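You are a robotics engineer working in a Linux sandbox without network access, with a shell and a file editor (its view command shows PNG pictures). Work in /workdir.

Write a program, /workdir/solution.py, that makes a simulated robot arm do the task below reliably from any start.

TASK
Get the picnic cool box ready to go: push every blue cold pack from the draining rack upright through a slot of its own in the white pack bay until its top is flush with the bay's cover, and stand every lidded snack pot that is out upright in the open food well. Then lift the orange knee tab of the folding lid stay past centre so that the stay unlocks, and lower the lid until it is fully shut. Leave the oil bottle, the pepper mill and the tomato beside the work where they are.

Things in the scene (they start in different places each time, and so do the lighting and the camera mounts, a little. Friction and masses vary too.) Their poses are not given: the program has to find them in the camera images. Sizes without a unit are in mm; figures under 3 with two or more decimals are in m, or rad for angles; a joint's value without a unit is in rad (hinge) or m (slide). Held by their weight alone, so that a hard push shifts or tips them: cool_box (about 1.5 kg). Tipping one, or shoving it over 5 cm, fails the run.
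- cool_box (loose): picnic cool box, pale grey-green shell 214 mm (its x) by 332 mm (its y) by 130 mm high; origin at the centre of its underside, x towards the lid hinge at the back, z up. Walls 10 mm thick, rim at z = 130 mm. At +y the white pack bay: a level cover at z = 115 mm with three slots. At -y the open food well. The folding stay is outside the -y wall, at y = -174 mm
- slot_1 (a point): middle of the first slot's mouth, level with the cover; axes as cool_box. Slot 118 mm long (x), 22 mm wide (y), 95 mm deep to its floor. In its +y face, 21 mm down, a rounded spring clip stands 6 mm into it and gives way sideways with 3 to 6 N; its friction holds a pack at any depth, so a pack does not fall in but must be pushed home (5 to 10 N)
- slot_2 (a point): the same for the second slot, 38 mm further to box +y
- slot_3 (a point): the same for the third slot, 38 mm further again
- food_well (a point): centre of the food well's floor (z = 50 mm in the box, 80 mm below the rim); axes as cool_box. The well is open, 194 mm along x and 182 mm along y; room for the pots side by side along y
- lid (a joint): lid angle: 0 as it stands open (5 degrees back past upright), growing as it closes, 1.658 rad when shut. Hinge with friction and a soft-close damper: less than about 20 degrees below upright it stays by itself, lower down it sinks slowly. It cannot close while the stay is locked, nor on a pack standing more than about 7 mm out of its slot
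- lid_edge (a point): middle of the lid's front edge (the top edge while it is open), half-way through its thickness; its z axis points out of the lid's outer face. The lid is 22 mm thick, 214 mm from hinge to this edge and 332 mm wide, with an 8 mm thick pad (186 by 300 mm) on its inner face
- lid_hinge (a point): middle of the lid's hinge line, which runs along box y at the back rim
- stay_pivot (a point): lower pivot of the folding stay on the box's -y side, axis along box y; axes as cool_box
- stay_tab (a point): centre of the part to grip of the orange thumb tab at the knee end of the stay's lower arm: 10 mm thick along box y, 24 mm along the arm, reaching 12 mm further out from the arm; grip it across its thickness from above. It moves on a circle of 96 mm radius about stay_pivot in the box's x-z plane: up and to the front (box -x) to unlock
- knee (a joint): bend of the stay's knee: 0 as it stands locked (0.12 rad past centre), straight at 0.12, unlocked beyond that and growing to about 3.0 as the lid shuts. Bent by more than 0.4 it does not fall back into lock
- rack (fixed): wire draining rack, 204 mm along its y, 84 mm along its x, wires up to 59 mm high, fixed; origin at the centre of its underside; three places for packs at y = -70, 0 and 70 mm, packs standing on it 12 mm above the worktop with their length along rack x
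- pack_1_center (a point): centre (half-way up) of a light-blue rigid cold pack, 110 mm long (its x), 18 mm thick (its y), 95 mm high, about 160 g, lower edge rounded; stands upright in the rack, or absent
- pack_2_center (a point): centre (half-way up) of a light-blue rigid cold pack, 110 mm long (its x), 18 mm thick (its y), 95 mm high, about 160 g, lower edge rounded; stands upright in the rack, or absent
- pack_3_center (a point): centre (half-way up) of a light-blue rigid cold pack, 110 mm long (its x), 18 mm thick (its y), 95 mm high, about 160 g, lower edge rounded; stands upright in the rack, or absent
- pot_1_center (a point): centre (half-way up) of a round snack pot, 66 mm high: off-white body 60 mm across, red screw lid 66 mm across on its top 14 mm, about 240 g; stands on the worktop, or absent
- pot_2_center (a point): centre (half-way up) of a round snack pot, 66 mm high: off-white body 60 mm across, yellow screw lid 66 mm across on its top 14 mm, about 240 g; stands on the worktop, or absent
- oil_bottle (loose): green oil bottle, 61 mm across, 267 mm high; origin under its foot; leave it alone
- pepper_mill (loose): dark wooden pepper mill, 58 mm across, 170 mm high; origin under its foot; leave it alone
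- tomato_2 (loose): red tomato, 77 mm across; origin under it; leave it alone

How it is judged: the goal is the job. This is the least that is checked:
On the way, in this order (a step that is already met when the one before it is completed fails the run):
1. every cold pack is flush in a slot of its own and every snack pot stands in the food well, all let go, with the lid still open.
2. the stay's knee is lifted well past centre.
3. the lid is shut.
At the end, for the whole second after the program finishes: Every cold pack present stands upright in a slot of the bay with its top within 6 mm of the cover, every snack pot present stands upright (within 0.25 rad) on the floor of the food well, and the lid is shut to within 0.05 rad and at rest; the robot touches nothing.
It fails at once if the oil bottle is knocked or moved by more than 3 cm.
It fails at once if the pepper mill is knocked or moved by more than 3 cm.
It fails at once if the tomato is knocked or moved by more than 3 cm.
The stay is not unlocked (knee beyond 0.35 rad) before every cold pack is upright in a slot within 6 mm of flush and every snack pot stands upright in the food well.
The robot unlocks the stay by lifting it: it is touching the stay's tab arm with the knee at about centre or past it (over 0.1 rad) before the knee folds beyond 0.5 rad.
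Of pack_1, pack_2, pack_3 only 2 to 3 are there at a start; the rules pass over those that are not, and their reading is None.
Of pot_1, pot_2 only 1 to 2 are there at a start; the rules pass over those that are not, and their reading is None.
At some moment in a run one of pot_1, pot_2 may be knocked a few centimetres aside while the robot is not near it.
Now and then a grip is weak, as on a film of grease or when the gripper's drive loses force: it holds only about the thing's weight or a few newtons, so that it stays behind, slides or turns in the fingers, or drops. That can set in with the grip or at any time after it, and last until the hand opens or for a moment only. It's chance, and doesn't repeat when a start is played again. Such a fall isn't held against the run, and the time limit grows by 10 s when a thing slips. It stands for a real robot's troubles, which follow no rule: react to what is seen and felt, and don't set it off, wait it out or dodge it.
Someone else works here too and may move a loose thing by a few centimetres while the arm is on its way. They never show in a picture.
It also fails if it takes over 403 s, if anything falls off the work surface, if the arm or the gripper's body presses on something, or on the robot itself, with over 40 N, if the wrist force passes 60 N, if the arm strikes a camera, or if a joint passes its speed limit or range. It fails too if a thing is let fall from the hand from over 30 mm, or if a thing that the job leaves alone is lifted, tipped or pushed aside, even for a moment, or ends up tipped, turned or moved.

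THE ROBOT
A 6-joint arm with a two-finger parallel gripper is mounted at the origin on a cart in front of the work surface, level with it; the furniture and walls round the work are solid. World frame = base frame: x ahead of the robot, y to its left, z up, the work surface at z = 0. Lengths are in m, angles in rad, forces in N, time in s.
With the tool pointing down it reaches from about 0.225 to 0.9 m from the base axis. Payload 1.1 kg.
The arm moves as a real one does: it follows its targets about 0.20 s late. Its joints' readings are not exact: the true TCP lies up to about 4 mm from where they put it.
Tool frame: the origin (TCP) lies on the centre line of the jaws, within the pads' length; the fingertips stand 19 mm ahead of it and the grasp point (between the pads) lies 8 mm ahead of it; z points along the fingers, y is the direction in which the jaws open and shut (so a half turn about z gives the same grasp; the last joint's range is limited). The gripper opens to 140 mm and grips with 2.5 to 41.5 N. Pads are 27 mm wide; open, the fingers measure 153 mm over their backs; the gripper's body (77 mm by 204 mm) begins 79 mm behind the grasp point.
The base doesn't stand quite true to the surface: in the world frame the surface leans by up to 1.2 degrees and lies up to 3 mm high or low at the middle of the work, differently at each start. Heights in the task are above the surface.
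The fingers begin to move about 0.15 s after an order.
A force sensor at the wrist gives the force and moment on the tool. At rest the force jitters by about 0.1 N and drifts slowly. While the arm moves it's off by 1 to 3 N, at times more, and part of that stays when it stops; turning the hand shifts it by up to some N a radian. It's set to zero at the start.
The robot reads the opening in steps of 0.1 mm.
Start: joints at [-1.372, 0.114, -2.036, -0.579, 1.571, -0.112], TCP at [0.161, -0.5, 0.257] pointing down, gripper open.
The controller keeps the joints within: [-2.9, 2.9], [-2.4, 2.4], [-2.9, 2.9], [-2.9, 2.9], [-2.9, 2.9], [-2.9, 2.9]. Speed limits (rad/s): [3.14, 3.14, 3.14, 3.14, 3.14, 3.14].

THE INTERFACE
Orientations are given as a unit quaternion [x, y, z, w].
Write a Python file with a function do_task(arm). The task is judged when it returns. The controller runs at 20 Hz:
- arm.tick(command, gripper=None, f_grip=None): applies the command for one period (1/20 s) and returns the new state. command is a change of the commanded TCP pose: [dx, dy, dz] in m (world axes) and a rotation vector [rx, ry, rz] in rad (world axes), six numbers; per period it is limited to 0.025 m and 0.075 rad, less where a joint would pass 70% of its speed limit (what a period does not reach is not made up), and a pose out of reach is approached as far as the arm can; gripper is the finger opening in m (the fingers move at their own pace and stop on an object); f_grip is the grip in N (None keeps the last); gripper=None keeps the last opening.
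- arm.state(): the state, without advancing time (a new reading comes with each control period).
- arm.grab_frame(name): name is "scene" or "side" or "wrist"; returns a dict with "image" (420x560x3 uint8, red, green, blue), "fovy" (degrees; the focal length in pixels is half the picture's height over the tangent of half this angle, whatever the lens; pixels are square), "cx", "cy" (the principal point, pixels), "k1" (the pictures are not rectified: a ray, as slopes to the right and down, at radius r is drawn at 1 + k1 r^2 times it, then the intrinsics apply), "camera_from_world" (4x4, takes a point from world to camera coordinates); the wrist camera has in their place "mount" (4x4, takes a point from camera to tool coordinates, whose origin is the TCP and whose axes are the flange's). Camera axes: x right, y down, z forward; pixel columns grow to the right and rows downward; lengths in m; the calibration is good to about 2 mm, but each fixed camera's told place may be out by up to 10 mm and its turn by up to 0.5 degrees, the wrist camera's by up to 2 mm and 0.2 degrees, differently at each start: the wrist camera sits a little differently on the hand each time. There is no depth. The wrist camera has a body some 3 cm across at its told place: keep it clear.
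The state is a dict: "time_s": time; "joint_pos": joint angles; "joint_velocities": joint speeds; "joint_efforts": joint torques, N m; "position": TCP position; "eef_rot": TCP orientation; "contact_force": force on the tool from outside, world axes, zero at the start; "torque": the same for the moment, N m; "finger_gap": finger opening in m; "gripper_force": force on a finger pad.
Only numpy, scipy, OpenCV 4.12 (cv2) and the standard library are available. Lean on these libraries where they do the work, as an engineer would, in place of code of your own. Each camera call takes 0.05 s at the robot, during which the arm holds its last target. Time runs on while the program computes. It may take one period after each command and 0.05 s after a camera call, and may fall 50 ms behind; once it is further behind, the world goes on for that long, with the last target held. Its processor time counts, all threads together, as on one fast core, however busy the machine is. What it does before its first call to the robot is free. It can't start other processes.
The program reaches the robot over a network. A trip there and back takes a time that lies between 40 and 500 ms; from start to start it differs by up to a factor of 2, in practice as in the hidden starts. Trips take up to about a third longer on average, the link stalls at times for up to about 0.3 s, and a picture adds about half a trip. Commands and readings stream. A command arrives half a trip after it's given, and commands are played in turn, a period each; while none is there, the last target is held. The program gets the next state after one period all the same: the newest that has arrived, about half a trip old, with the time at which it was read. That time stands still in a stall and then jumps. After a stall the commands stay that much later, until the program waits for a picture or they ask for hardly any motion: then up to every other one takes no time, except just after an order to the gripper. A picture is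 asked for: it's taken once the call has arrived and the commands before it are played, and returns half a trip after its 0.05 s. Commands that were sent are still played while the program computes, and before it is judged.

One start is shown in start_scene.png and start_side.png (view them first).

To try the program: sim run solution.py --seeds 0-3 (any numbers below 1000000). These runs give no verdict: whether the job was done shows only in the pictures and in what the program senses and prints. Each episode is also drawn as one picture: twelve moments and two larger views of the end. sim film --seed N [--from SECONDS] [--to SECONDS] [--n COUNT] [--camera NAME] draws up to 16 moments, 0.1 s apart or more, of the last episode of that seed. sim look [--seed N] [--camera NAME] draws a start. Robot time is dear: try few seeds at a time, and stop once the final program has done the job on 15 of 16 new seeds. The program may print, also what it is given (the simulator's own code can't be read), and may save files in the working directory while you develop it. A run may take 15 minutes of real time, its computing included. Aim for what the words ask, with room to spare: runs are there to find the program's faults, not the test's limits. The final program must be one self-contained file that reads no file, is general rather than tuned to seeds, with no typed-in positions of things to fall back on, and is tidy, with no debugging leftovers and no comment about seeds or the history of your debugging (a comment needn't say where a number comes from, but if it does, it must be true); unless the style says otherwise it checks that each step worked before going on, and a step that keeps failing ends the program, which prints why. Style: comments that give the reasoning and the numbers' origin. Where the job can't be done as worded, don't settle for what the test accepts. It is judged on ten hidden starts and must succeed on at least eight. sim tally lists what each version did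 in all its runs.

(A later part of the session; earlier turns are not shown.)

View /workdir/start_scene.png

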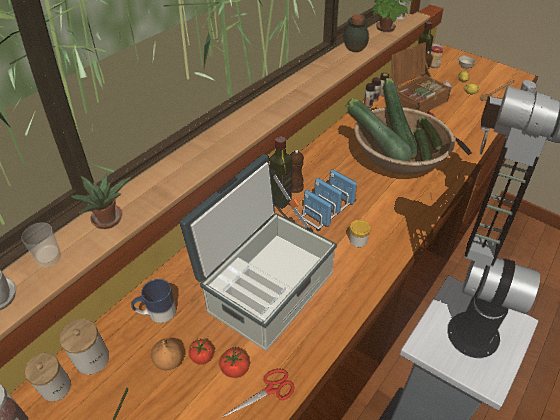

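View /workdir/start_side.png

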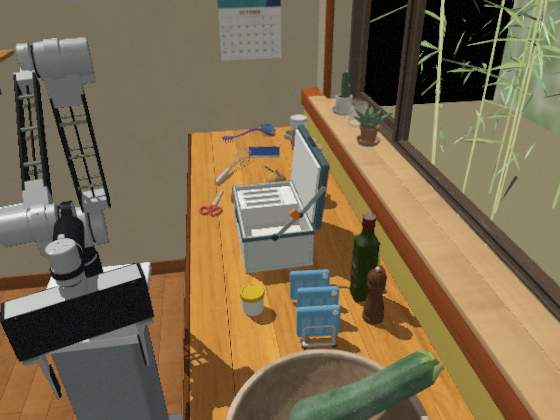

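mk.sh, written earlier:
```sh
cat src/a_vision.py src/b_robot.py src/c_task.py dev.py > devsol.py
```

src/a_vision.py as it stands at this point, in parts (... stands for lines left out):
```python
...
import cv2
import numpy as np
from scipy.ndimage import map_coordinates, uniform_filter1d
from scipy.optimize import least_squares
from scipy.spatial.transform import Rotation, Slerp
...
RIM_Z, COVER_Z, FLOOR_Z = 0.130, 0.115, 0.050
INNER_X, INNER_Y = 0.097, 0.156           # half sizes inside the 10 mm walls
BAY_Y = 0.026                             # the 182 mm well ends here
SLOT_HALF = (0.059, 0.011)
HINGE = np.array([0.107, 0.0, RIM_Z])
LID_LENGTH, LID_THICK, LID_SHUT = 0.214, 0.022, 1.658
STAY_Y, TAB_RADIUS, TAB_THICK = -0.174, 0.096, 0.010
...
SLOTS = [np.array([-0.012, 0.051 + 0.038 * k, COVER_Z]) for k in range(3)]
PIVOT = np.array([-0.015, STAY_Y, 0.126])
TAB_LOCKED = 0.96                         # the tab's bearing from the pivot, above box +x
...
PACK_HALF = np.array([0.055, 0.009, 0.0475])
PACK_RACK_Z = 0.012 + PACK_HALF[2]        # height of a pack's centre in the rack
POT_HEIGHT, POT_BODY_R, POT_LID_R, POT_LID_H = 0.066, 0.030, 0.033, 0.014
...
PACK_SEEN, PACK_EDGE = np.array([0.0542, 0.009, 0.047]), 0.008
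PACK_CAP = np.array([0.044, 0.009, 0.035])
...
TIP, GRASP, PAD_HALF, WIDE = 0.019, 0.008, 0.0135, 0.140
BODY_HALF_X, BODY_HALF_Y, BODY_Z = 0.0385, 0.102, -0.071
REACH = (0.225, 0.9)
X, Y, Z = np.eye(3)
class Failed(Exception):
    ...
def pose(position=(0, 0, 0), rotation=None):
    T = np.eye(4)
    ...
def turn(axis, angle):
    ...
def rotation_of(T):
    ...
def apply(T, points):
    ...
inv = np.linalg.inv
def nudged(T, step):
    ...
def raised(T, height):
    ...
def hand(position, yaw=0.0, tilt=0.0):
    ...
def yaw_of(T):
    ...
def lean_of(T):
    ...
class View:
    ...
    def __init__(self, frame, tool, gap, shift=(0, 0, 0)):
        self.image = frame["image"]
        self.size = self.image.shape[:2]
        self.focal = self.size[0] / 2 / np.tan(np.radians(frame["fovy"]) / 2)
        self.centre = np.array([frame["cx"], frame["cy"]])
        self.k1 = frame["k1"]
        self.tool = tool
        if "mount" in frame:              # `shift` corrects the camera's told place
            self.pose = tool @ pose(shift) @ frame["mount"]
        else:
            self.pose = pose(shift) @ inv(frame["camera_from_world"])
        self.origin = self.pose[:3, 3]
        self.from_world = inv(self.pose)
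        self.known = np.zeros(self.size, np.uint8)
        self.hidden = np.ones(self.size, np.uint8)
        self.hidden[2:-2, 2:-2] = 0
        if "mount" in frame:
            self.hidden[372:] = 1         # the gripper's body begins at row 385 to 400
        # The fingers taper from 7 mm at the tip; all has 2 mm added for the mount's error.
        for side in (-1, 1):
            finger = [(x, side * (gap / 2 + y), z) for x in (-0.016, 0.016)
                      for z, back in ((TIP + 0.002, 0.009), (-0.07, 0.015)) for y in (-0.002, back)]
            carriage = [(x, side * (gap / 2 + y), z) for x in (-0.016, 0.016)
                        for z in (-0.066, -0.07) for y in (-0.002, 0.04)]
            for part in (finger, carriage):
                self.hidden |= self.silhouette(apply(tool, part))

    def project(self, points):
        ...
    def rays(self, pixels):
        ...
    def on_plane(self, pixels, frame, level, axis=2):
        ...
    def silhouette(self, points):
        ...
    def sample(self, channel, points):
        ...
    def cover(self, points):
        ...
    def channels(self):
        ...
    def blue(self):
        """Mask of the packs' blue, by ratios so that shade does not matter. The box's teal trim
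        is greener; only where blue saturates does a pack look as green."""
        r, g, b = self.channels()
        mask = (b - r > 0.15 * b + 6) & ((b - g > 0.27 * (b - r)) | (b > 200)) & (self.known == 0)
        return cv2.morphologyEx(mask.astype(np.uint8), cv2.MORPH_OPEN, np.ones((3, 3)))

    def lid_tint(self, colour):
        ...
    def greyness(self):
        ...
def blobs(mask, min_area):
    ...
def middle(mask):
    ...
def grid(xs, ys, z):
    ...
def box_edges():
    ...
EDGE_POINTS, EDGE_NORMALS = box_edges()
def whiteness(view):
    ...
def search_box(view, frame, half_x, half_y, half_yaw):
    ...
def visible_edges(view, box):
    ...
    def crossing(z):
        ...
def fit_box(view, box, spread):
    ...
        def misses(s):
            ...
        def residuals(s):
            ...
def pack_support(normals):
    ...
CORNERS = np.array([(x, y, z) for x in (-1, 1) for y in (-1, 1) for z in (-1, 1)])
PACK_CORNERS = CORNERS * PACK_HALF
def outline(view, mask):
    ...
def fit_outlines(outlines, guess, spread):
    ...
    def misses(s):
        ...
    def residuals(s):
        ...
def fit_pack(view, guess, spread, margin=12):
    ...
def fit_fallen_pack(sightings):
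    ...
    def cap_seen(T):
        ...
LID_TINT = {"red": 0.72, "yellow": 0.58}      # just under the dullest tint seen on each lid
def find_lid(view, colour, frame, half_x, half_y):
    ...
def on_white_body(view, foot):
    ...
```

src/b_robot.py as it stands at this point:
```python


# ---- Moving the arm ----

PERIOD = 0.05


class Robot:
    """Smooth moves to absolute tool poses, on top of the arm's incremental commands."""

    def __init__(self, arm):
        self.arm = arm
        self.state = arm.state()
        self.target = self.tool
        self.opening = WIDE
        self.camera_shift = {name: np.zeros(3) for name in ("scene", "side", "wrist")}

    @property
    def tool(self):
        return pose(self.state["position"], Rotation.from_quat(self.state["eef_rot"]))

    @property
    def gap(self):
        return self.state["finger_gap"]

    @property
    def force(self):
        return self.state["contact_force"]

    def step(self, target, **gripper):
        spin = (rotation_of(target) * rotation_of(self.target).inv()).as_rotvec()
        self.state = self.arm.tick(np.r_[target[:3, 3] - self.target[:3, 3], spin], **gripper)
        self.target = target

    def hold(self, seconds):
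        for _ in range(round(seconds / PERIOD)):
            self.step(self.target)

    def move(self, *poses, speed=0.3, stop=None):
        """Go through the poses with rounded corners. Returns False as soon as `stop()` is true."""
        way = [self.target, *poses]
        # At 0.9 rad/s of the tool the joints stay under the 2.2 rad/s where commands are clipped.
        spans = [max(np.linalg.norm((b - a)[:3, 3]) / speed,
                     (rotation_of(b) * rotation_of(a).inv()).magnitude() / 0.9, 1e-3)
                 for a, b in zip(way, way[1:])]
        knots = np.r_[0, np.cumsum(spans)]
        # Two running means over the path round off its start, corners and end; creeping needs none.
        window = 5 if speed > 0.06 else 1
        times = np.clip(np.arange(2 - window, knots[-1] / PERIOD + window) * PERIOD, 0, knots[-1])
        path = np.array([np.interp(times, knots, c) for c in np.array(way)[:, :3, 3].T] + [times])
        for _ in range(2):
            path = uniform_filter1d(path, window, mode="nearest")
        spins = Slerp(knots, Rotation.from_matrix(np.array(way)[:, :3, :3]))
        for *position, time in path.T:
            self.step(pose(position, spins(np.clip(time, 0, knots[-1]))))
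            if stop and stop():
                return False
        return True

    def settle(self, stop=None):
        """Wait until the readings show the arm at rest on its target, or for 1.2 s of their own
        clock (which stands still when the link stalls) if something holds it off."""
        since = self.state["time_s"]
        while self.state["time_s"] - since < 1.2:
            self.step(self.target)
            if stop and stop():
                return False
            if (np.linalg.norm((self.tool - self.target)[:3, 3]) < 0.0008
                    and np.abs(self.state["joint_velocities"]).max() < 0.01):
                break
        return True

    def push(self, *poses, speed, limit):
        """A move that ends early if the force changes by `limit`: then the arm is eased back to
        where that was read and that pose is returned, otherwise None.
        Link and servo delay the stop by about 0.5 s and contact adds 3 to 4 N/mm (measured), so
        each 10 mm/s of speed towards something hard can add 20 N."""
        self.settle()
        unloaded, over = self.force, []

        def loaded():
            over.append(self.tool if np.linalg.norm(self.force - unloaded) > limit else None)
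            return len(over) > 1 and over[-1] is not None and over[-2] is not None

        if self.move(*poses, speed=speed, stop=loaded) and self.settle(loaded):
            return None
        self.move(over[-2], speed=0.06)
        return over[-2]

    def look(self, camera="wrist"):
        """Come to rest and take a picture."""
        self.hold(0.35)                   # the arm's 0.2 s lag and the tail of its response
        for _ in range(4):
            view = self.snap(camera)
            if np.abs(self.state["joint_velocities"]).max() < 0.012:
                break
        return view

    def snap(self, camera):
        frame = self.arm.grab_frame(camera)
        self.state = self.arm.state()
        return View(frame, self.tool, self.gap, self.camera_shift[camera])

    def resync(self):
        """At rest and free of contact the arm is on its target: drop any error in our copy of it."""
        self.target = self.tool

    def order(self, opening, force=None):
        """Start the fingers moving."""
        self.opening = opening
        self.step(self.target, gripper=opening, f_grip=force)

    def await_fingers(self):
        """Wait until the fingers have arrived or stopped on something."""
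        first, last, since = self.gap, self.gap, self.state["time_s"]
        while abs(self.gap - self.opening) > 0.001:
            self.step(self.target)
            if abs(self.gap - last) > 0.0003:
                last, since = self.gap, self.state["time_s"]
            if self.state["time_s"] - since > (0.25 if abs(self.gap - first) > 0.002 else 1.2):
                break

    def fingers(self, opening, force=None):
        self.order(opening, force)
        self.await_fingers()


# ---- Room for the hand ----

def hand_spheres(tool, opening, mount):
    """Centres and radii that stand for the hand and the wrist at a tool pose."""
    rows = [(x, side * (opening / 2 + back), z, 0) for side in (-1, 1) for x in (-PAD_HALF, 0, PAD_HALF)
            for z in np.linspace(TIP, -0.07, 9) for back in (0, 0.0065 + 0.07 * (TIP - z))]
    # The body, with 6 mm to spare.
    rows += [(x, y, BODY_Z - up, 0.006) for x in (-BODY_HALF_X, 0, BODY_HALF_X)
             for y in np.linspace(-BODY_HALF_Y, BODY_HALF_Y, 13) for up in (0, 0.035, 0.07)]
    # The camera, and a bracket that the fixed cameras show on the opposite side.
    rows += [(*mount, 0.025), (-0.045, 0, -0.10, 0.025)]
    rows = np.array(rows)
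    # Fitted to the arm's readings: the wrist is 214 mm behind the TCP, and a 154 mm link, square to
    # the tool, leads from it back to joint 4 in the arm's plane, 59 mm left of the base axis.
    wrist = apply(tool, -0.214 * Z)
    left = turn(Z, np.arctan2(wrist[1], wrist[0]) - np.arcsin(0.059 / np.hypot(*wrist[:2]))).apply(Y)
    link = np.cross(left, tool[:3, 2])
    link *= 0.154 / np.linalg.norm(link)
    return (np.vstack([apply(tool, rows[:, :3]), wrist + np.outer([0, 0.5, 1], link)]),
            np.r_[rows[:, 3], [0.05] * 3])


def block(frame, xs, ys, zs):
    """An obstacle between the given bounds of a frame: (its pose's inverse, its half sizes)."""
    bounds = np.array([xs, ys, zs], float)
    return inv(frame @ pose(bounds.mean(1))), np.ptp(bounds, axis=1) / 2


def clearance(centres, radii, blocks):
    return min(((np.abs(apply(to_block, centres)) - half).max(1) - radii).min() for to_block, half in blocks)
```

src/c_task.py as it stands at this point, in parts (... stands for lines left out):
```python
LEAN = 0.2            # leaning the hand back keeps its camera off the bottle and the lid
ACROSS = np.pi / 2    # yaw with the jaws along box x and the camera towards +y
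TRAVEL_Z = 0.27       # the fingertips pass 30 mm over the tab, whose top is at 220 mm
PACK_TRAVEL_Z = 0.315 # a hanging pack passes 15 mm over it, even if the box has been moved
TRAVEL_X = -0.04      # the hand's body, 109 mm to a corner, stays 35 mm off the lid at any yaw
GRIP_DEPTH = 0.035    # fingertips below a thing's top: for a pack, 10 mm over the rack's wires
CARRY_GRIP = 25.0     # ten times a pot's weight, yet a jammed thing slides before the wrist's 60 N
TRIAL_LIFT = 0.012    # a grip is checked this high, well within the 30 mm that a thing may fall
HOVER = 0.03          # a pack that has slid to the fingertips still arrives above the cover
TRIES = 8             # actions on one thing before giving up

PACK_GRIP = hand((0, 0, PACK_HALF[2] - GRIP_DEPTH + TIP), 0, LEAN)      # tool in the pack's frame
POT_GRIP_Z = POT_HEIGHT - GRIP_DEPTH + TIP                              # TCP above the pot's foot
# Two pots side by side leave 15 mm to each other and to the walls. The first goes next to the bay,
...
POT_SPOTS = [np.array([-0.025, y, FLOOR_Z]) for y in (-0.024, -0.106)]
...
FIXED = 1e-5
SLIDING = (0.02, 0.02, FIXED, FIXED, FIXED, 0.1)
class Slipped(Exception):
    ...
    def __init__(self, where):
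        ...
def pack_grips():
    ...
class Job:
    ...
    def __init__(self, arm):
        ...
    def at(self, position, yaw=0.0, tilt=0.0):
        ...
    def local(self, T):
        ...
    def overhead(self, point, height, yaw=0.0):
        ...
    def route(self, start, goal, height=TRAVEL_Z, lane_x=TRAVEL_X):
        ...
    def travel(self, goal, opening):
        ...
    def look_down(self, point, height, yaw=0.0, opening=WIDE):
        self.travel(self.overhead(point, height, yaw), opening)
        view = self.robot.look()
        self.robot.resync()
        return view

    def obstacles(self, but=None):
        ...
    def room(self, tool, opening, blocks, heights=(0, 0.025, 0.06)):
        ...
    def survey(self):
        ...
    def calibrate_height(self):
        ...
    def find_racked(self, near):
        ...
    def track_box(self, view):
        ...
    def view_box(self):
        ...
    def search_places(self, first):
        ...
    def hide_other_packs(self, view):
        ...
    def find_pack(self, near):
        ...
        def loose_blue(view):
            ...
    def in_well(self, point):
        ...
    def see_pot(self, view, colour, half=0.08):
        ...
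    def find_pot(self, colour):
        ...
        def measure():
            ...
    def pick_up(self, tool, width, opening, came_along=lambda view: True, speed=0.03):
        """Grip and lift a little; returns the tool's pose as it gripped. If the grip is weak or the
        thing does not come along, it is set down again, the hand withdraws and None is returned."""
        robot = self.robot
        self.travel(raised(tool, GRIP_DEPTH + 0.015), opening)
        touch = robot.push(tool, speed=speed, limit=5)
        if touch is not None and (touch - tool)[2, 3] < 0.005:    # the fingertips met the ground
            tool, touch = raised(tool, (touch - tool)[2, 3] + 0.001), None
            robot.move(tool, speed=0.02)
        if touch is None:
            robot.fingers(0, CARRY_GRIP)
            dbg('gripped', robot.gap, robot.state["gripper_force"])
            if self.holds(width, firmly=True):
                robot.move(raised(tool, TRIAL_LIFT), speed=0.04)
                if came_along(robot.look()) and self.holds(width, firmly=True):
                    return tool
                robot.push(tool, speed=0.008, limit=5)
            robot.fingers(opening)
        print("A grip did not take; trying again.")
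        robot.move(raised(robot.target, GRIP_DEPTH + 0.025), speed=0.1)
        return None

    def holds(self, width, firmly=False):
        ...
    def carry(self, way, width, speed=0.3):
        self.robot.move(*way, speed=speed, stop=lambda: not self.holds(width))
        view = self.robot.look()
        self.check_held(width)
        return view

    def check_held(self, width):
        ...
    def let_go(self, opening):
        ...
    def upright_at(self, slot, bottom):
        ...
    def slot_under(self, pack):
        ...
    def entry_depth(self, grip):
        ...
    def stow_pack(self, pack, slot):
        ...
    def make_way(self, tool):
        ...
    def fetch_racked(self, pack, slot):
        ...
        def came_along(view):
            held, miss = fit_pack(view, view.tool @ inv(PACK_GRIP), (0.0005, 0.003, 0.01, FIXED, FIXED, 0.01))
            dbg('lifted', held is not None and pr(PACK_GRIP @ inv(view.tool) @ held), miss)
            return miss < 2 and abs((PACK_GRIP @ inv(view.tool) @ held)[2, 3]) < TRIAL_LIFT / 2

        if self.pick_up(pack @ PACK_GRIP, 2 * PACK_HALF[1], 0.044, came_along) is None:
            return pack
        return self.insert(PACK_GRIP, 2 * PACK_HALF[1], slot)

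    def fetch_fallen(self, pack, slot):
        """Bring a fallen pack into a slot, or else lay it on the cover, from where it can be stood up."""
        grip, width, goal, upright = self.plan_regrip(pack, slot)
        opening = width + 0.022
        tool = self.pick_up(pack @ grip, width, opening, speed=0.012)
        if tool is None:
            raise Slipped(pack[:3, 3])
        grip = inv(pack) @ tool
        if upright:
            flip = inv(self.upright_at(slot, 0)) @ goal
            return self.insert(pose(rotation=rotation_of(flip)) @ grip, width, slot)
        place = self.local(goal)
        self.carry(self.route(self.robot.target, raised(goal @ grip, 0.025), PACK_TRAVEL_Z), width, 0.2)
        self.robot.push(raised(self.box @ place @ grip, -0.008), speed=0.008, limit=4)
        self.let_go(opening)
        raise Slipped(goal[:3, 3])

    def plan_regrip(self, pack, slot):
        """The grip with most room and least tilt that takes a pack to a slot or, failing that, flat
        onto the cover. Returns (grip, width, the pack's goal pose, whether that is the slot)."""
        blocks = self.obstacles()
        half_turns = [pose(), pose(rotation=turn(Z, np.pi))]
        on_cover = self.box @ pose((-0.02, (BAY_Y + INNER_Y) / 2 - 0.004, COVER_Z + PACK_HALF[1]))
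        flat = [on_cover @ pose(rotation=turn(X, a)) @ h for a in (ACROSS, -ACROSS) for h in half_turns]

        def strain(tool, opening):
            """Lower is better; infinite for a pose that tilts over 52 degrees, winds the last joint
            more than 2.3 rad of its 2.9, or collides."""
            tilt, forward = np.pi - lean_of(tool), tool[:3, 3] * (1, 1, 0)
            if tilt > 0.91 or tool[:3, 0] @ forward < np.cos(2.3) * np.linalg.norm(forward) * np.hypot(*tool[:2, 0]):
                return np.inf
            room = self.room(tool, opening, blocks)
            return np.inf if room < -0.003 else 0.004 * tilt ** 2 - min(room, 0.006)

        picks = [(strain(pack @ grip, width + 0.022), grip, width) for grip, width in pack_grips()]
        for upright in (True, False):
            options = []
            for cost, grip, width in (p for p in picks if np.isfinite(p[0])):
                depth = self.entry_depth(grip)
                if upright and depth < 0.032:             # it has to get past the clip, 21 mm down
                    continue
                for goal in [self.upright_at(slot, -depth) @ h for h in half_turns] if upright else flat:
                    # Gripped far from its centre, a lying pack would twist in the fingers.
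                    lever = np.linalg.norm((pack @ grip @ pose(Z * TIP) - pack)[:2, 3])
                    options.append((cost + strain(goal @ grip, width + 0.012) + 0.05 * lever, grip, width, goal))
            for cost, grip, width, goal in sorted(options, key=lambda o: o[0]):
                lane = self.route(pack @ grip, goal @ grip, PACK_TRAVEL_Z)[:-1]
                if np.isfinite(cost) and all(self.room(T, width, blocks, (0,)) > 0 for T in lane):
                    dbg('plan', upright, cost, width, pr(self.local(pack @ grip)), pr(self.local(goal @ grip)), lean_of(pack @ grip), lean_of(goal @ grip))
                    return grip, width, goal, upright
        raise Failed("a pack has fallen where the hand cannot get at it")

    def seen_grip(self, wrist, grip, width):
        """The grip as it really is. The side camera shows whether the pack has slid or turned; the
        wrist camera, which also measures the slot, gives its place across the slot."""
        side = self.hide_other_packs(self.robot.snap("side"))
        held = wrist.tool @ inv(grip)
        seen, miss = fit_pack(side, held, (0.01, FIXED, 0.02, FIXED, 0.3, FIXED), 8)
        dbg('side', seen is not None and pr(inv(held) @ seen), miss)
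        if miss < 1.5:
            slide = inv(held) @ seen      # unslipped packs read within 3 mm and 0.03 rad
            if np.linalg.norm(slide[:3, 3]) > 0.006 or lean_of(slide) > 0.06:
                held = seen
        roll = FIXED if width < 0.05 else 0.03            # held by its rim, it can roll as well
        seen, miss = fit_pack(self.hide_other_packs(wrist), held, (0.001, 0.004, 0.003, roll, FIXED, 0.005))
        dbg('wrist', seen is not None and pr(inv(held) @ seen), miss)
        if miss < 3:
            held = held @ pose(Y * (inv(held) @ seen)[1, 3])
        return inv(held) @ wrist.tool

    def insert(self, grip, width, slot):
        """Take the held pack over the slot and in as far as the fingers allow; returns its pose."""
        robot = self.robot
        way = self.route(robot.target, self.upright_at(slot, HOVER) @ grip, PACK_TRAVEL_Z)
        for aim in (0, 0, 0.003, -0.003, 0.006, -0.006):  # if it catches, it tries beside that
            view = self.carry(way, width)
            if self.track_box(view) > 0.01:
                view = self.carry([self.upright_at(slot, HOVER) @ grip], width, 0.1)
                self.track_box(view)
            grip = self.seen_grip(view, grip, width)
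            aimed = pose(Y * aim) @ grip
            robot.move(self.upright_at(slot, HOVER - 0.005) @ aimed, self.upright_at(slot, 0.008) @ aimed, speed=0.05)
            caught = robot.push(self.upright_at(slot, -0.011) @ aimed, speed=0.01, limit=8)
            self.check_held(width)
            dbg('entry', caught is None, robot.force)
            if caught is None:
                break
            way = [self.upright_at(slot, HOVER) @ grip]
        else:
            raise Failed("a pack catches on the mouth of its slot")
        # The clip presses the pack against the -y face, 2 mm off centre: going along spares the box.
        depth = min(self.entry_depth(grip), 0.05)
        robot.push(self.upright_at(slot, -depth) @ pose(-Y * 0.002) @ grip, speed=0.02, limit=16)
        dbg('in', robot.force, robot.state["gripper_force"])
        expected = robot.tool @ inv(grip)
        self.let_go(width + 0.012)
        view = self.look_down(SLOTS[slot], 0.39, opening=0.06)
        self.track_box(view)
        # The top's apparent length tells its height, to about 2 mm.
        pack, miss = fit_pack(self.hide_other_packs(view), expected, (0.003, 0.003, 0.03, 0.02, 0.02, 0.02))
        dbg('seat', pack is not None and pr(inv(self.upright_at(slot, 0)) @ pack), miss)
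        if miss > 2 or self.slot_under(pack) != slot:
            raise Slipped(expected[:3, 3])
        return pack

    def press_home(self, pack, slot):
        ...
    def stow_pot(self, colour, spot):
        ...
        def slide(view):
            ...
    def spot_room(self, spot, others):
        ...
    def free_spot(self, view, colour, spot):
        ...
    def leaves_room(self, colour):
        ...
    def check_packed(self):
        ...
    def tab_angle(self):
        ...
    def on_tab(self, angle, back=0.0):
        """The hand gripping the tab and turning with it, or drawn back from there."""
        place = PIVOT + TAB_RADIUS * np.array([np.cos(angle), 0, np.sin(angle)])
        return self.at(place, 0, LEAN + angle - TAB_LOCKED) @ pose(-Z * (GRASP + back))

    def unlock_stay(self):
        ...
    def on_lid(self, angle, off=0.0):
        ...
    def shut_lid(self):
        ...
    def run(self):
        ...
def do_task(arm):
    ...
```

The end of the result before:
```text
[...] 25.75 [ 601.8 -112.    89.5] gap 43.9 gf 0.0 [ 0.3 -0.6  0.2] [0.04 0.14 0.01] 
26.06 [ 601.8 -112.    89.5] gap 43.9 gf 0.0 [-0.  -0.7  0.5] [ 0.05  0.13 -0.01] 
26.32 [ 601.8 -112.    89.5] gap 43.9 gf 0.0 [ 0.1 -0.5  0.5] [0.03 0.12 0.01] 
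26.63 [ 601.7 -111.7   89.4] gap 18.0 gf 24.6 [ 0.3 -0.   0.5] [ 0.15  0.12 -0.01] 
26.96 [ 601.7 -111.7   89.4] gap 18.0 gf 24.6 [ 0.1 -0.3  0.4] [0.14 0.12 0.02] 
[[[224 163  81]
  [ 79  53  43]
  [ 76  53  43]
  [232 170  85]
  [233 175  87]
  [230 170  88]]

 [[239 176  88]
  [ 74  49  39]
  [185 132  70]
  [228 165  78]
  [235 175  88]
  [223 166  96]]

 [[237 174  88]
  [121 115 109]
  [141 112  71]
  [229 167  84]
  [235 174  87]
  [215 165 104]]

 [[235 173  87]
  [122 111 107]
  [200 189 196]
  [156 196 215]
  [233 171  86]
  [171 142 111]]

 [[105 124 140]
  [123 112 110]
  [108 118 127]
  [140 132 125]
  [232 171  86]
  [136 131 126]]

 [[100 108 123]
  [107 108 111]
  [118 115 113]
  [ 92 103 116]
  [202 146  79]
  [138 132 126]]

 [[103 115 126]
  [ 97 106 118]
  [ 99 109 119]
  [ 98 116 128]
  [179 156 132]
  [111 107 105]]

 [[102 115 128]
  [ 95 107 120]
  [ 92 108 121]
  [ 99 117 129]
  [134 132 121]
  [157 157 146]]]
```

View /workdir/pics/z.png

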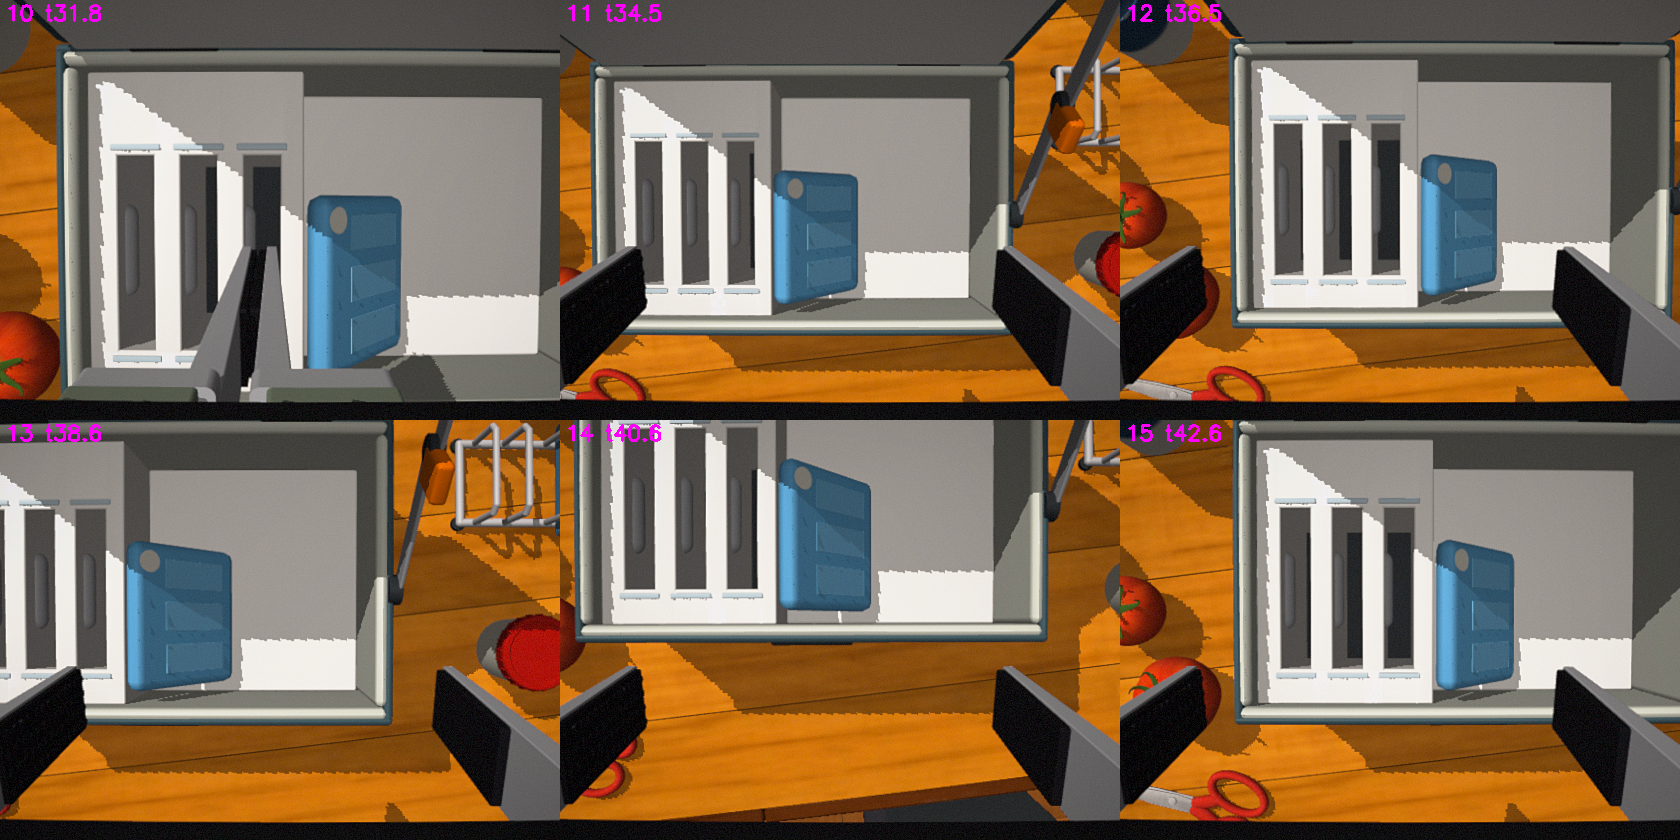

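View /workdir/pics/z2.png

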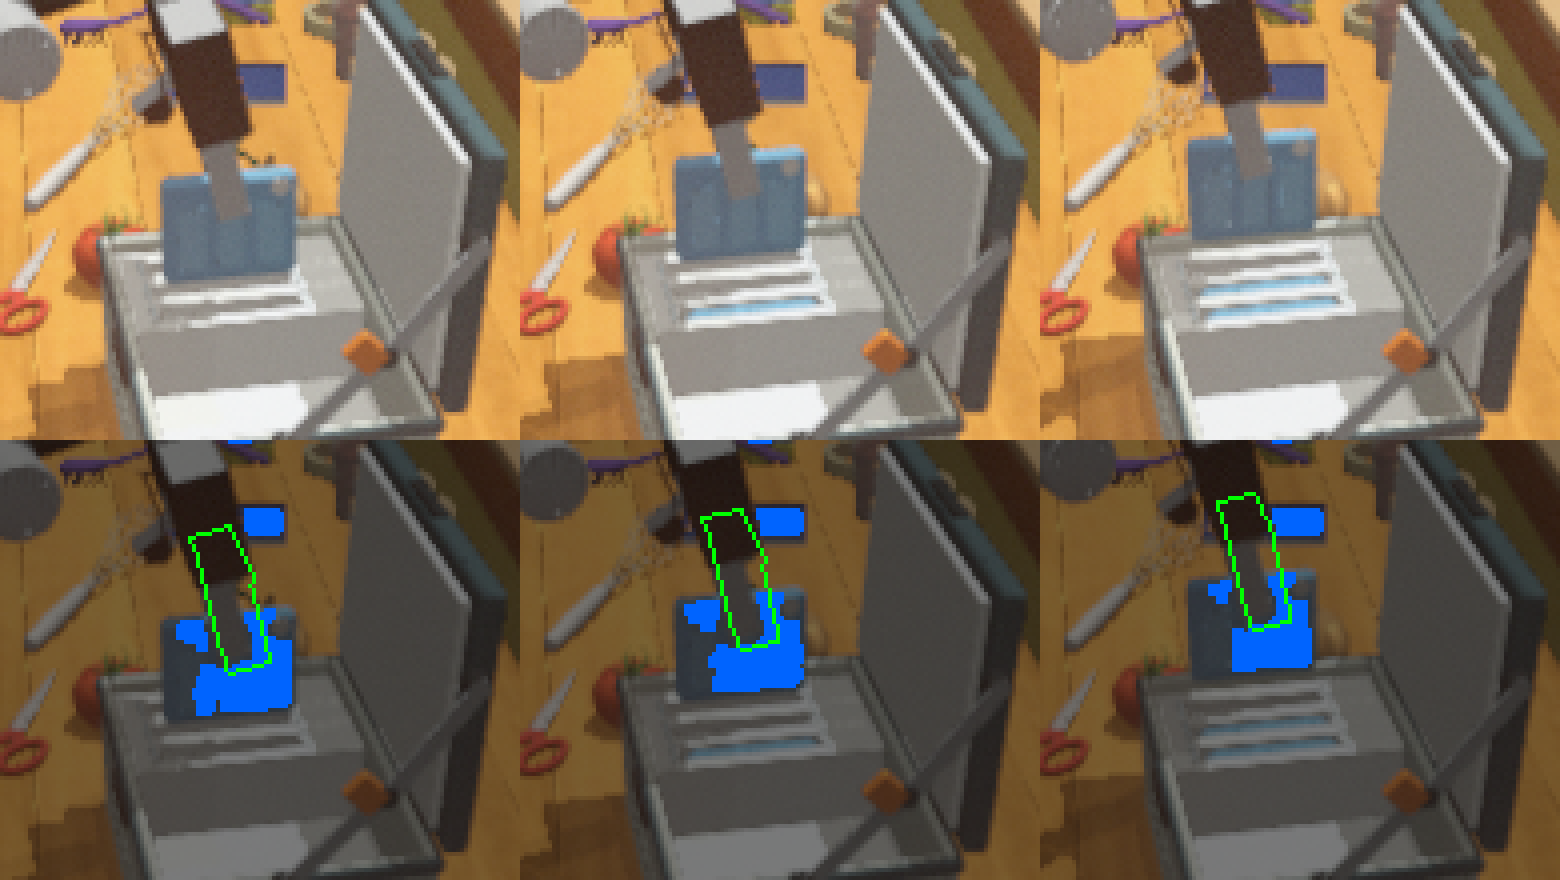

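```bash
cd /workdir; cat > ed.py <<'E'
class Ed:
    def __init__(s,f): s.f=f; s.s=open(f).read()
    def rep(s,a,b):
        assert a in s.s,a
        s.s=s.s.replace(a,b); return s
    def between(s,a,b,new):
        i=s.s.index(a); j=s.s.index(b,i); s.s=s.s[:i]+new+s.s[j:]; return s
    def save(s): open(s.f,'w').write(s.s)
E
python3 - <<'E'
from ed import Ed
e=Ed('src/a_vision.py')
e.rep("        mask = (b - r > 0.15 * b + 6) & ((b - g > 0.27 * (b - r)) | (b > 200)) & (self.known == 0)\n",
"""        least = 0.15 * b + 6 if self.on_wrist else 0.07 * b + 2       # the fixed cameras are paler
        mask = (b - r > least) & ((b - g > 0.27 * (b - r)) | (b > 200)) & (self.known == 0)
""").rep('        self.tool = tool\n        if "mount" in frame:   ','        self.tool, self.on_wrist = tool, "mount" in frame\n        if self.on_wrist:      ').rep('        if "mount" in frame:\n','        if self.on_wrist:\n').save()
e=Ed('src/b_robot.py')
e.between("    def settle(","    def push(",'''    def settle(self, stop=None):
        """Wait until the readings show the arm at rest on its target (its joints have 1 to 2 mm of
        play), or 1.2 s if something holds it off. Their clock stands still when the link stalls."""
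        since = self.state["time_s"]
        while self.state["time_s"] - since < 1.2:
            self.step(self.target)
            if stop and stop():
                return False
            if (self.state["time_s"] - since > 0.3 and np.linalg.norm((self.tool - self.target)[:3, 3]) < 0.002
                    and np.abs(self.state["joint_velocities"]).max() < 0.008):
                break
        return True

''').save()
e=Ed('src/c_task.py')
e.rep("TRIAL_LIFT = 0.012    # a grip is checked this high, well within the 30 mm that a thing may fall","TRIAL_LIFT = 0.018    # a grip is checked this high, well within the 30 mm that a thing may fall")
e.rep("robot.move(raised(tool, TRIAL_LIFT), speed=0.04)","robot.move(raised(tool, TRIAL_LIFT), speed=0.05)")
e.rep('''            return miss < 2 and abs((PACK_GRIP @ inv(view.tool) @ held)[2, 3]) < TRIAL_LIFT / 2
''','''            if miss > 2 or abs((PACK_GRIP @ inv(view.tool) @ held)[2, 3]) > TRIAL_LIFT * 0.55:
                return False
            # The jaws centre the pack, so any offset across them is the camera's own.
            self.robot.camera_shift["wrist"] -= Y * (inv(view.tool) @ held)[1, 3]
            return True
''')
e.rep('''        self.check_held(width)
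        return view
''','''        self.robot.resync()
        self.check_held(width)
        return view
''')
e.rep('''        way = self.route(robot.target, self.upright_at(slot, HOVER) @ grip, PACK_TRAVEL_Z)
''','''        way = self.route(robot.target, self.upright_at(slot, HOVER) @ grip, PACK_TRAVEL_Z)
        if self.local(robot.target)[1, 3] < STAY_Y:
            # Once past the stay it makes for the slots' line, well away from the front wall.
            way[2:-2] = [self.box @ pose((x, y, PACK_TRAVEL_Z), rotation_of(self.local(way[-1])))
                         for x, y in ((TRAVEL_X, STAY_Y - 0.02), (SLOTS[0][0], STAY_Y + 0.05))] if grip is PACK_GRIP else way[2:-2]
''')
e.rep("        if miss < 1.5:\n","        if miss < 0.9:\n")
e.rep('''        place = PIVOT + TAB_RADIUS * np.array([np.cos(angle), 0, np.sin(angle)])
''','''        # The circle is drawn in by 3 mm over the swing, so that errors press on the box, not lift it.
        radius = TAB_RADIUS - 0.0055 * (angle - TAB_LOCKED)
        place = PIVOT + radius * np.array([np.cos(angle), 0, np.sin(angle)])
''')
e.between("    def fetch_fallen(","        tool = self.pick_up(pack @ grip",'''    def fetch_fallen(self, pack, slot):
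        """Bring a fallen pack into a slot, or else lay it on the cover, from where it can be stood up."""
        plan = self.plan_regrip(pack, slot, 0.022) or self.plan_regrip(pack, slot, 0.009)
        if plan is None:
            self.drag_clear(pack)
            raise Slipped(pack[:3, 3])
        grip, width, opening, goal, upright = plan
''')
e.rep('''    def plan_regrip(self, pack, slot):
        """The grip with most room and least tilt that takes a pack to a slot or, failing that, flat
        onto the cover. Returns (grip, width, the pack's goal pose, whether that is the slot)."""''','''    def drag_clear(self, pack):
        """Where no finger fits beside a pack, press on it and drag it towards open space."""
        blocks, up = self.obstacles(), pack[:3, :3].T @ Z
        top = pack[:3, 3] + Z * np.min(PACK_HALF / (np.abs(up) + 1e-6))
        sides = apply(pack, [X * PACK_HALF, -X * PACK_HALF, Z * PACK_HALF, -Z * PACK_HALF]) + Z * 0.025
        shifts = [turn(Z, a).apply(X * 0.03) for a in np.arange(12) * np.pi / 6]
        shift = max(shifts, key=lambda s: sum(min(clearance(p[None] + s, 0, blocks), 0.03) for p in sides))
        tool = max((pose(top + Z * TIP, rotation_of(self.at((0, 0, 0), yaw, tilt)))
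                    for yaw in (0, ACROSS, -ACROSS) for tilt in (0, LEAN)), key=lambda T: self.room(T, 0.02, blocks))
        dbg('drag', shift, self.room(tool, 0.02, blocks))
        if self.room(tool, 0.02, blocks) < 0:
            raise Failed("a pack has fallen where the hand cannot get at it")
        self.travel(raised(tool, 0.025), 0.02)
        self.robot.push(raised(tool, -0.012), speed=0.01, limit=5)
        self.robot.push(pose(shift - Z * 0.0005) @ self.robot.target, speed=0.015, limit=15)
        dbg('dragged', self.robot.force)
        self.robot.move(raised(self.robot.target, 0.05), speed=0.1)

    def plan_regrip(self, pack, slot, play):
        """The grip with most room and least tilt that takes a pack to a slot or, failing that, flat
        onto the cover, the jaws opening `play` more than they grip. Returns (grip, width, opening,
        the pack's goal pose, whether that is the slot), or None."""''')
e.rep("strain(pack @ grip, width + 0.022)","strain(pack @ grip, width + play)")
e.rep('''                    return grip, width, goal, upright
        raise Failed("a pack has fallen where the hand cannot get at it")
''','''                    return grip, width, width + play, goal, upright
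        return None
''')
e.between("        if self.local(robot.target)[1, 3] < STAY_Y:","        for aim in",'''        if grip is PACK_GRIP:
            # Once over the stay it makes for the slots' line, where a fall would leave it well
            # clear of the front wall.
            way[2:-2] = [self.at((x, STAY_Y + dy, PACK_TRAVEL_Z), 0, LEAN)
                         for x, dy in ((TRAVEL_X, -0.02), (SLOTS[0][0], 0.05))]
''')
e.save()
E
sh mk.sh; cp devsol.py drop.py; echo "DROPS[:]=[0.03,-0.08,0.17]" >> drop.py; sim run drop.py --seeds 11,6
```

```text
seed 11: ran (362.78 s, 6.8 s of it while the program computed)
  peaks (forces smoothed over 0.04 s; joint_speed as a share of its limit): {'wrist_N': 19.65, 'joint_speed': 0.64}; upsets: ['pot_2 knocked at 25.6 s']
  printed:
       [8.2 f3] box [ 546.7  185.7  -10.6  -16.4   -4.2 -114.1] 0.961
       [12.7 f4] touch 0.0054
       [15.6 f5] track [-0.4  0.3  0.   0.  -0.  -6.7] 0.9816
       [15.7 f5] red [ 0.4448 -0.1066  0.    ] 0.8284 True
       [15.7 f5] yellow [ 0.4381 -0.3243  0.    ] 0.651 True
       [19.0 f6] racked [  92.  -290.1   59.5    0.    -0.    24. ] [  98.6 -360.    59.5    0.     0.     5.5] [ 106.  -430.3   59.5   -0.     0.    12.7]
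       [19.0 f6] spare 0.0085
       [21.2 f7] fine [  91.7 -290.    59.5   -0.     0.    10.1] 0.225
       [26.1 f7] gripped 0.0182 24.5525
       [27.2 f8] lifted [ 0.2 -1.9  4.7  0.   0.   3.2] 0.1207
       [29.5 f8] DROP [0.5008 0.0341 0.3132]
    Something slipped from the hand; looking for it.
       [33.7 f10] track [0.1 2.1 0.  0.  0.  0.4] 0.9805
       [42.1 f14] found pack [ -19.1   -1.8   92.7 -585.3    7.1    7.2] 0.2312 [0.0046 0.5524 0.8335]
       [42.1 f14] plan True -0.0067 0.11 [  -18.9    -0.9   123.1 -2107.9 -2116.2  -202.3] [  -12.    35.   144. -1760. -1760.  -729.] 2.9575 2.3723
       [51.5 f14] gripped 0.1098 24.9859
       [56.4 f17] track [ 3.  -5.2 -0.  -0.   0.  -2.9] 0.694
       [56.8 f18] side [-1.5 -0.  -5.7  0.   9.4  0. ] 1.3784
       [56.8 f18] wrist [  0.4  -4.6   0.9 -21.   -0.   -4.5] 0.1252
       [60.3 f18] entry True [-0.1063  0.0537 -0.9266]
       [62.8 f18] in [0.1713 1.8947 1.1731] 24.9817
       [68.4 f19] track [-3.1  5.6  0.  -0.  -0.   2.1] 0.9337
       [68.4 f19] seat [  0.1  -2.6 -40.8   1.7  -0.3  -2.6] 0.1289
       [76.1 f19] pressed -0.0004 [-6.6985 -3.5107 14.9565]
       [76.4 f19] spare 0.0813
       [80.6 f20] fine [  98.4 -360.1   59.5   -0.     0.    10.9] 0.1652
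       [85.5 f20] gripped 0.0178 24.9413
       [86.7 f21] lifted [ 0.3  0.1  3.5 -0.   0.   0.2] 0.0449
       [88.8 f21] DROP [ 0.476  -0.0623  0.315 ]
    Something slipped from the hand; looking for it.
       [92.7 f23] track [ 0.1 -0.7  0.   0.  -0.   0.9] 0.9789
       [101.4 f27] found pack [   14.8   -39.9    58.3 -1550.9    88.1  -110.3] 0.3779 [0.1262 0.9918 0.0184]
       [101.4 f27] plan False 0.0011 0.095 [   44.5   -44.     73.6 -3104.5   200.6  -431.2] [   10.1    87.    138.8 -3114.7     0.   -410.1] 2.8595 2.8741
       [109.7 f27] gripped 0.0946 24.9992
       [123.5 f30] track [ 0.2 -0.3  0.   0.  -0.   0. ] 0.8854
       [131.7 f34] found pack [  -19.2    91.7   126.3 -2120.9  -361.9  -448.6] 1.4356 [ 0.1792  0.8347 -0.5207]
       [131.8 f34] drag [0.03 0.   0.  ] 0.0238
       [141.2 f34] dragged [-2.7647 -0.0481  7.9547]
       [144.7 f35] track [ 0.3 -0.5  0.  -0.  -0.   1.9] 0.8917
       [153.0 f39] found pack [    9.1    92.3   120.4 -1048.   -186.1  -223.2] 1.6843 [-0.0456  0.8721  0.4872]
       [153.1 f39] drag [0.   0.03 0.  ] 0.0157
       [163.1 f39] dragged [-0.1211 -6.1597  8.2519]
       [166.4 f40] track [-0.6  8.8 -0.  -0.  -0.  -1.7] 0.9137
       [174.7 f44] found pack [    6.8   109.3   127.5 -1445.3   -28.1   -66.7] 0.5844 [0.0211 0.9919 0.1252]
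       [174.8 f44] plan True 0.0007 0.11 [   6.4  133.   146.6 1869.  1779.2 -579.8] [  -12.    73.   144. -1760. -1760.  -729.] 2.4633 2.3723
       [184.3 f44] gripped 0.1095 24.9396
       [189.7 f46] track [ 3.  -4.1 -0.  -0.  -0.  -4.6] 0.4537
       [190.1 f47] side [-0.9 -0.  -0.9  0.   6.2  0. ] 1.5598
       [190.1 f47] wrist [ -1.8  -2.1   1.2 -59.5  -0.   14.2] 1.1578
       [193.5 f47] entry False [-0.2433  1.3729  3.2988]
       [195.2 f48] track [ 0.2 -0.2 -0.  -0.  -0.  17.2] 0.4615
       [195.6 f49] side [ -3.4   0.    2.3   0.  -75.5   0. ] 0.0253
       [195.6 f49] wrist [  2.6   1.1  -0.7 -63.    0.    8. ] 0.8839
       [199.2 f49] entry True [-0.5389  1.062   3.55  ]
       [201.6 f49] in [-3.8749  0.8858  3.6225] 24.8478
       [207.1 f50] track [-0.8  3.5  0.   0.   0.  29.7] 0.9377
       [207.2 f50] seat [  4.8  -2.7 -38.1  -8.7  13.9  -7.4] 0.2519
       [215.1 f50] pressed -0.0 [-7.6092 -3.7741 15.5429]
       [215.4 f50] spare 0.1607
       [220.0 f51] fine [  84.7 -440.6   59.5   -0.     0.   -31.3] 0.1694
       [224.8 f51] gripped 0.0178 24.907
       [225.9 f52] lifted [ 0.2 -0.2  2.9  0.   0.   1.3] 0.188
       [229.1 f52] DROP [0.5351 0.1773 0.3115]
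    Something slipped from the hand; looking for it.
       [232.9 f54] track [ 1.2  0.4  0.  -0.  -0.  -6.6] 0.942
       [241.4 f58] found pack [-16.4 126.1 137.1  18.3   0.4   1.4] 1.11 [ 0.0005 -0.0183  0.9998]
       [241.4 f58] plan True -0.012 0.018 [  -16.4   125.6   168.6 -3123.2    -2.1     0.7] [  -12.    127.    140.  -3141.6     0.      0. ] 3.137 3.1247
       [249.0 f58] gripped 0.018 24.7426
       [251.4 f60] track [0.2 0.  0.  0.  0.  3.1] 0.8899
       [251.8 f61] side [-1.6 -0.  -4.9 -0.  -1.4 -0. ] 0.5317
       [251.8 f61] wrist [ 1.4  0.2  2.3 -0.  -0.  -6.2] 0.1687
       [255.3 f61] entry True [-0.2935  0.1616 -0.9833]
       [258.1 f61] in [0.0795 3.806  3.4949] 24.926
       [261.7 f62] track [-0.8 -0.1  0.   0.   0.  -0.8] 0.9181
       [261.7 f62] seat [  0.4  -1.9 -48.4   2.8  -3.4   2.7] 0.1612
       [269.1 f62] pressed 0.0003 [-5.1361 -3.279  14.2873]
       [273.1 f63] see pot red 0.8744 [-0.0785 -0.3162  0.    ]
       [273.1 f63] pot grip 1.5708 0.1
       [280.5 f63] gripped 0.0649 24.9997
       [281.7 f64] pot slide 0.0 0.8472
       [284.7 f65] track [ 4.  -1.5  0.   0.   0.  -2.6] 0.8272
       [284.8 f65] pot slide 0.0 0.8747
       [288.7 f65] pot down [ 0.5  1.4 -2.6 -4.6  1.6 -0.2] 0.0649
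       [294.2 f66] see pot red 0.9189 [-0.026 -0.021  0.05 ]
       [297.6 f67] see pot yellow 0.7822 [-0.0209 -0.5113  0.    ]
       [297.7 f67] pot grip 1.5708 0.1
       [304.8 f67] gripped 0.0651 24.9995
       [306.0 f68] pot slide 0.0 0.8369
       [309.5 f69] track [-0.4  0.3 -0.   0.   0.   0.6] 1.0
       [309.5 f69] see pot red 0.9081 [-0.0226 -0.0243  0.05  ]
       [309.7 f69] pot slide 0.0 0.8774
       [313.3 f69] pot down [ 0.2  1.2 -4.1 -4.2  0.7 -0. ] 0.0651
       [318.8 f70] see pot yellow 0.9119 [-0.026 -0.104  0.05 ]
       [321.0 f71] track [-3.6  2.1  0.   0.   0.  -1.2] 0.979
       [321.1 f71] see pot red 0.9219 [-0.022  -0.0234  0.05  ]
       [321.1 f71] see pot yellow 0.8938 [-0.0222 -0.1071  0.05  ]
       [321.8 f72] tab pixels 51 0.8015
       [324.2 f73] track [-0.7 -0.5 -0.   0.  -0.  -0.9] 0.88
       [328.6 f73] tab 0.01 [-2.0441 -2.6557  1.7963]
       [334.2 f73] swung 0.01 [-0.5435 -3.8645 -4.5732]
       [338.2 f74] track [ 0.6  2.1  0.  -0.   0.  -0.8] 0.981
       [338.9 f75] tab pixels 60 1.3896
       [359.4 f75] lid -0.0006 [2.1866 0.4098 2.0965]
    Done: 3 packs and 2 pots are in, and the lid is shut.
    log 3426239686
seed 6: ran (229.1 s, 7.18 s of it while the program computed)
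  peaks (forces smoothed over 0.04 s; joint_speed as a share of its limit): {'wrist_N': 19.97, 'joint_speed': 0.4}; upsets: ['pot_1 knocked at 21.8 s']
  printed:
       [8.0 f3] box [561.8 178.9  -0.4   1.3  16.7 -29.5] 1.0
       [12.9 f4] touch 0.0016
       [15.5 f5] track [ 0.7 -0.   0.  -0.   0.  -5. ] 0.9985
       [15.6 f5] red [ 0.4625 -0.1334  0.    ] 0.849 True
       [15.7 f5] yellow [ 0.4625 -0.309   0.    ] 0.8069 True
       [19.1 f7] racked [  92.6 -305.5   59.5    0.     0.   -22.5] [  92.4 -376.3   59.5   -0.     0.   -12.5] [  88.1 -446.8   59.5   -0.    -0.   -12.1]
       [19.1 f7] spare 0.0234
       [21.3 f8] fine [  93.2 -306.2   59.5    0.    -0.   -17.6] 0.3676
       [25.9 f8] gripped 0.018 24.7824
       [27.0 f9] lifted [ 0.3 -1.9  5.   0.   0.   3.2] 0.0581
       [29.3 f9] DROP [0.5441 0.0483 0.3168]
    Something slipped from the hand; looking for it.
       [33.3 f11] track [ 0.   2.3  0.  -0.   0.  -0.2] 1.0
       [41.3 f15] found pack [  -24.9   -29.2    59.4 -1579.    -96.5    62.7] 0.325 [-0.101   0.9948 -0.0108]
       [41.5 f15] plan False -0.0006 0.11 [ -24.3  -37.6   71.5 2091.4 2314.6   12.9] [  -20.     95.5   136.   2221.4 -2221.4     0. ] 3.1323 3.1249
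       [51.1 f15] gripped 0.11 20.1785
       [68.9 f18] track [ 0.  -0.2 -0.  -0.   0.   2.8] 0.7993
       [76.9 f22] found pack [ -20.2   88.4  123.9 1549.5    0.1    3.4] 0.3414 [ 0.0022 -0.9998  0.0213]
       [77.0 f22] plan True -0.0028 0.11 [  -20.2    62.9   140.4 -1771.5 -1777.   -714. ] [ -12.   67.  144. 1760. 1760. -729.] 2.3763 2.357
       [86.1 f22] gripped 0.1098 24.9938
       [91.4 f24] track [ 1.6 -0.3  0.   0.   0.   3. ] 0.7372
       [91.7 f25] side [ -3.2  -0.    0.6  -0.  127.4   0. ] 0.1082
       [91.7 f25] wrist [  2.2  -8.5  -3.5 -70.1  -0.   -2.1] 2.1904
       [94.0 f25] entry False [-2.5509 -4.3244 10.1832]
       [95.8 f26] track [-2.3  2.3  0.  -0.  -0.  -7.6] 0.6495
       [96.1 f27] side [  0.4  -0.    3.6  -0.  -90.7   0. ] 0.2837
       [96.1 f27] wrist [  2.1   7.7  -1.3 -49.1  -0.    0.8] 0.7131
       [99.6 f27] entry True [-0.7215  0.2832 -0.7516]
       [102.1 f27] in [-0.5344  3.7749  2.5452] 25.006
       [107.7 f28] track [-0.4 -0.2  0.   0.   0.  -3.2] 0.99
       [107.7 f28] seat [ -0.   -1.9 -38.5   0.2  -2.7   5.5] 0.0723
       [114.0 f28] pressed -0.0001 [-7.0337 -0.9085 15.4322]
       [114.3 f28] spare 0.0983
       [118.5 f29] fine [  95.3 -377.3   59.5   -0.     0.    -6.3] 0.208
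       [123.1 f29] gripped 0.0178 24.9492
       [124.2 f30] lifted [ 0.2  0.   4.5 -0.   0.   3. ] 0.048
       [126.2 f30] DROP [ 0.5181 -0.0797  0.3174]
    Something slipped from the hand; looking for it.
       [129.9 f32] track [-1.   0.2  0.  -0.   0.  -4.5] 1.0
       [138.2 f36] found pack [  -13.2   -42.1    60.  -1569.   -348.1   324.9] 0.3087 [-0.4144  0.9097 -0.0269]
       [138.3 f36] plan False -0.0026 0.095 [ -21.2  -45.4   71.9 3046.2  661.4   22.8] [  -28.5    87.    136.  -3141.6    -0.     -0. ] 3.1215 3.1249
       [146.4 f36] gripped 0.0946 24.9467
       [159.0 f39] track [ 0.1 -0.   0.  -0.   0.   1. ] 0.8233
       [166.8 f43] found pack [ -18.    91.6  123.  -449.2 2413.9 1170.3] 1.5197 [ 0.2273  0.7978 -0.5584]
       [167.0 f43] drag [0.03 0.   0.  ] 0.0214
       [175.9 f43] dragged [-2.8889  0.2418  6.1987]
       [179.2 f44] track [-0.   0.1  0.  -0.   0.  -2.1] 0.8319
       [187.3 f48] found pack [    3.4    97.7   128.6 -2836.2 -1032.6   437.8] 5.049 [-0.2974 -0.0119 -0.9547]
       [195.8 f53] found pack [   10.1    94.5   104.7 -1045.3    64.     11.4] 3.0658 [0.0475 0.8648 0.4999]
       [195.9 f53] drag [-0.   -0.03  0.  ] 0.0001
       [202.9 f53] dragged [-0.2088  2.6883  5.046 ]
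       [206.5 f54] track [ 0.3  0.1  0.  -0.   0.   3.1] 0.7535
       [214.7 f58] found pack [   11.9    64.9   138.2 -2531.   -956.6  1488.7] 7.4082 [-0.8061 -0.2548 -0.5342]
       [222.5 f62] found pack [   11.9    67.9   145.4 -1367.2    -4.8 -2186.7] 7.3763 [0.8287 0.2857 0.4812]
    Stopped: a pack that slipped was not found again
    log 3426238145
seed 6 drawn, picture: /workdir/pics/film_22_6.png
seed 11 drawn, picture: /workdir/pics/film_22_11.png
2 run
```

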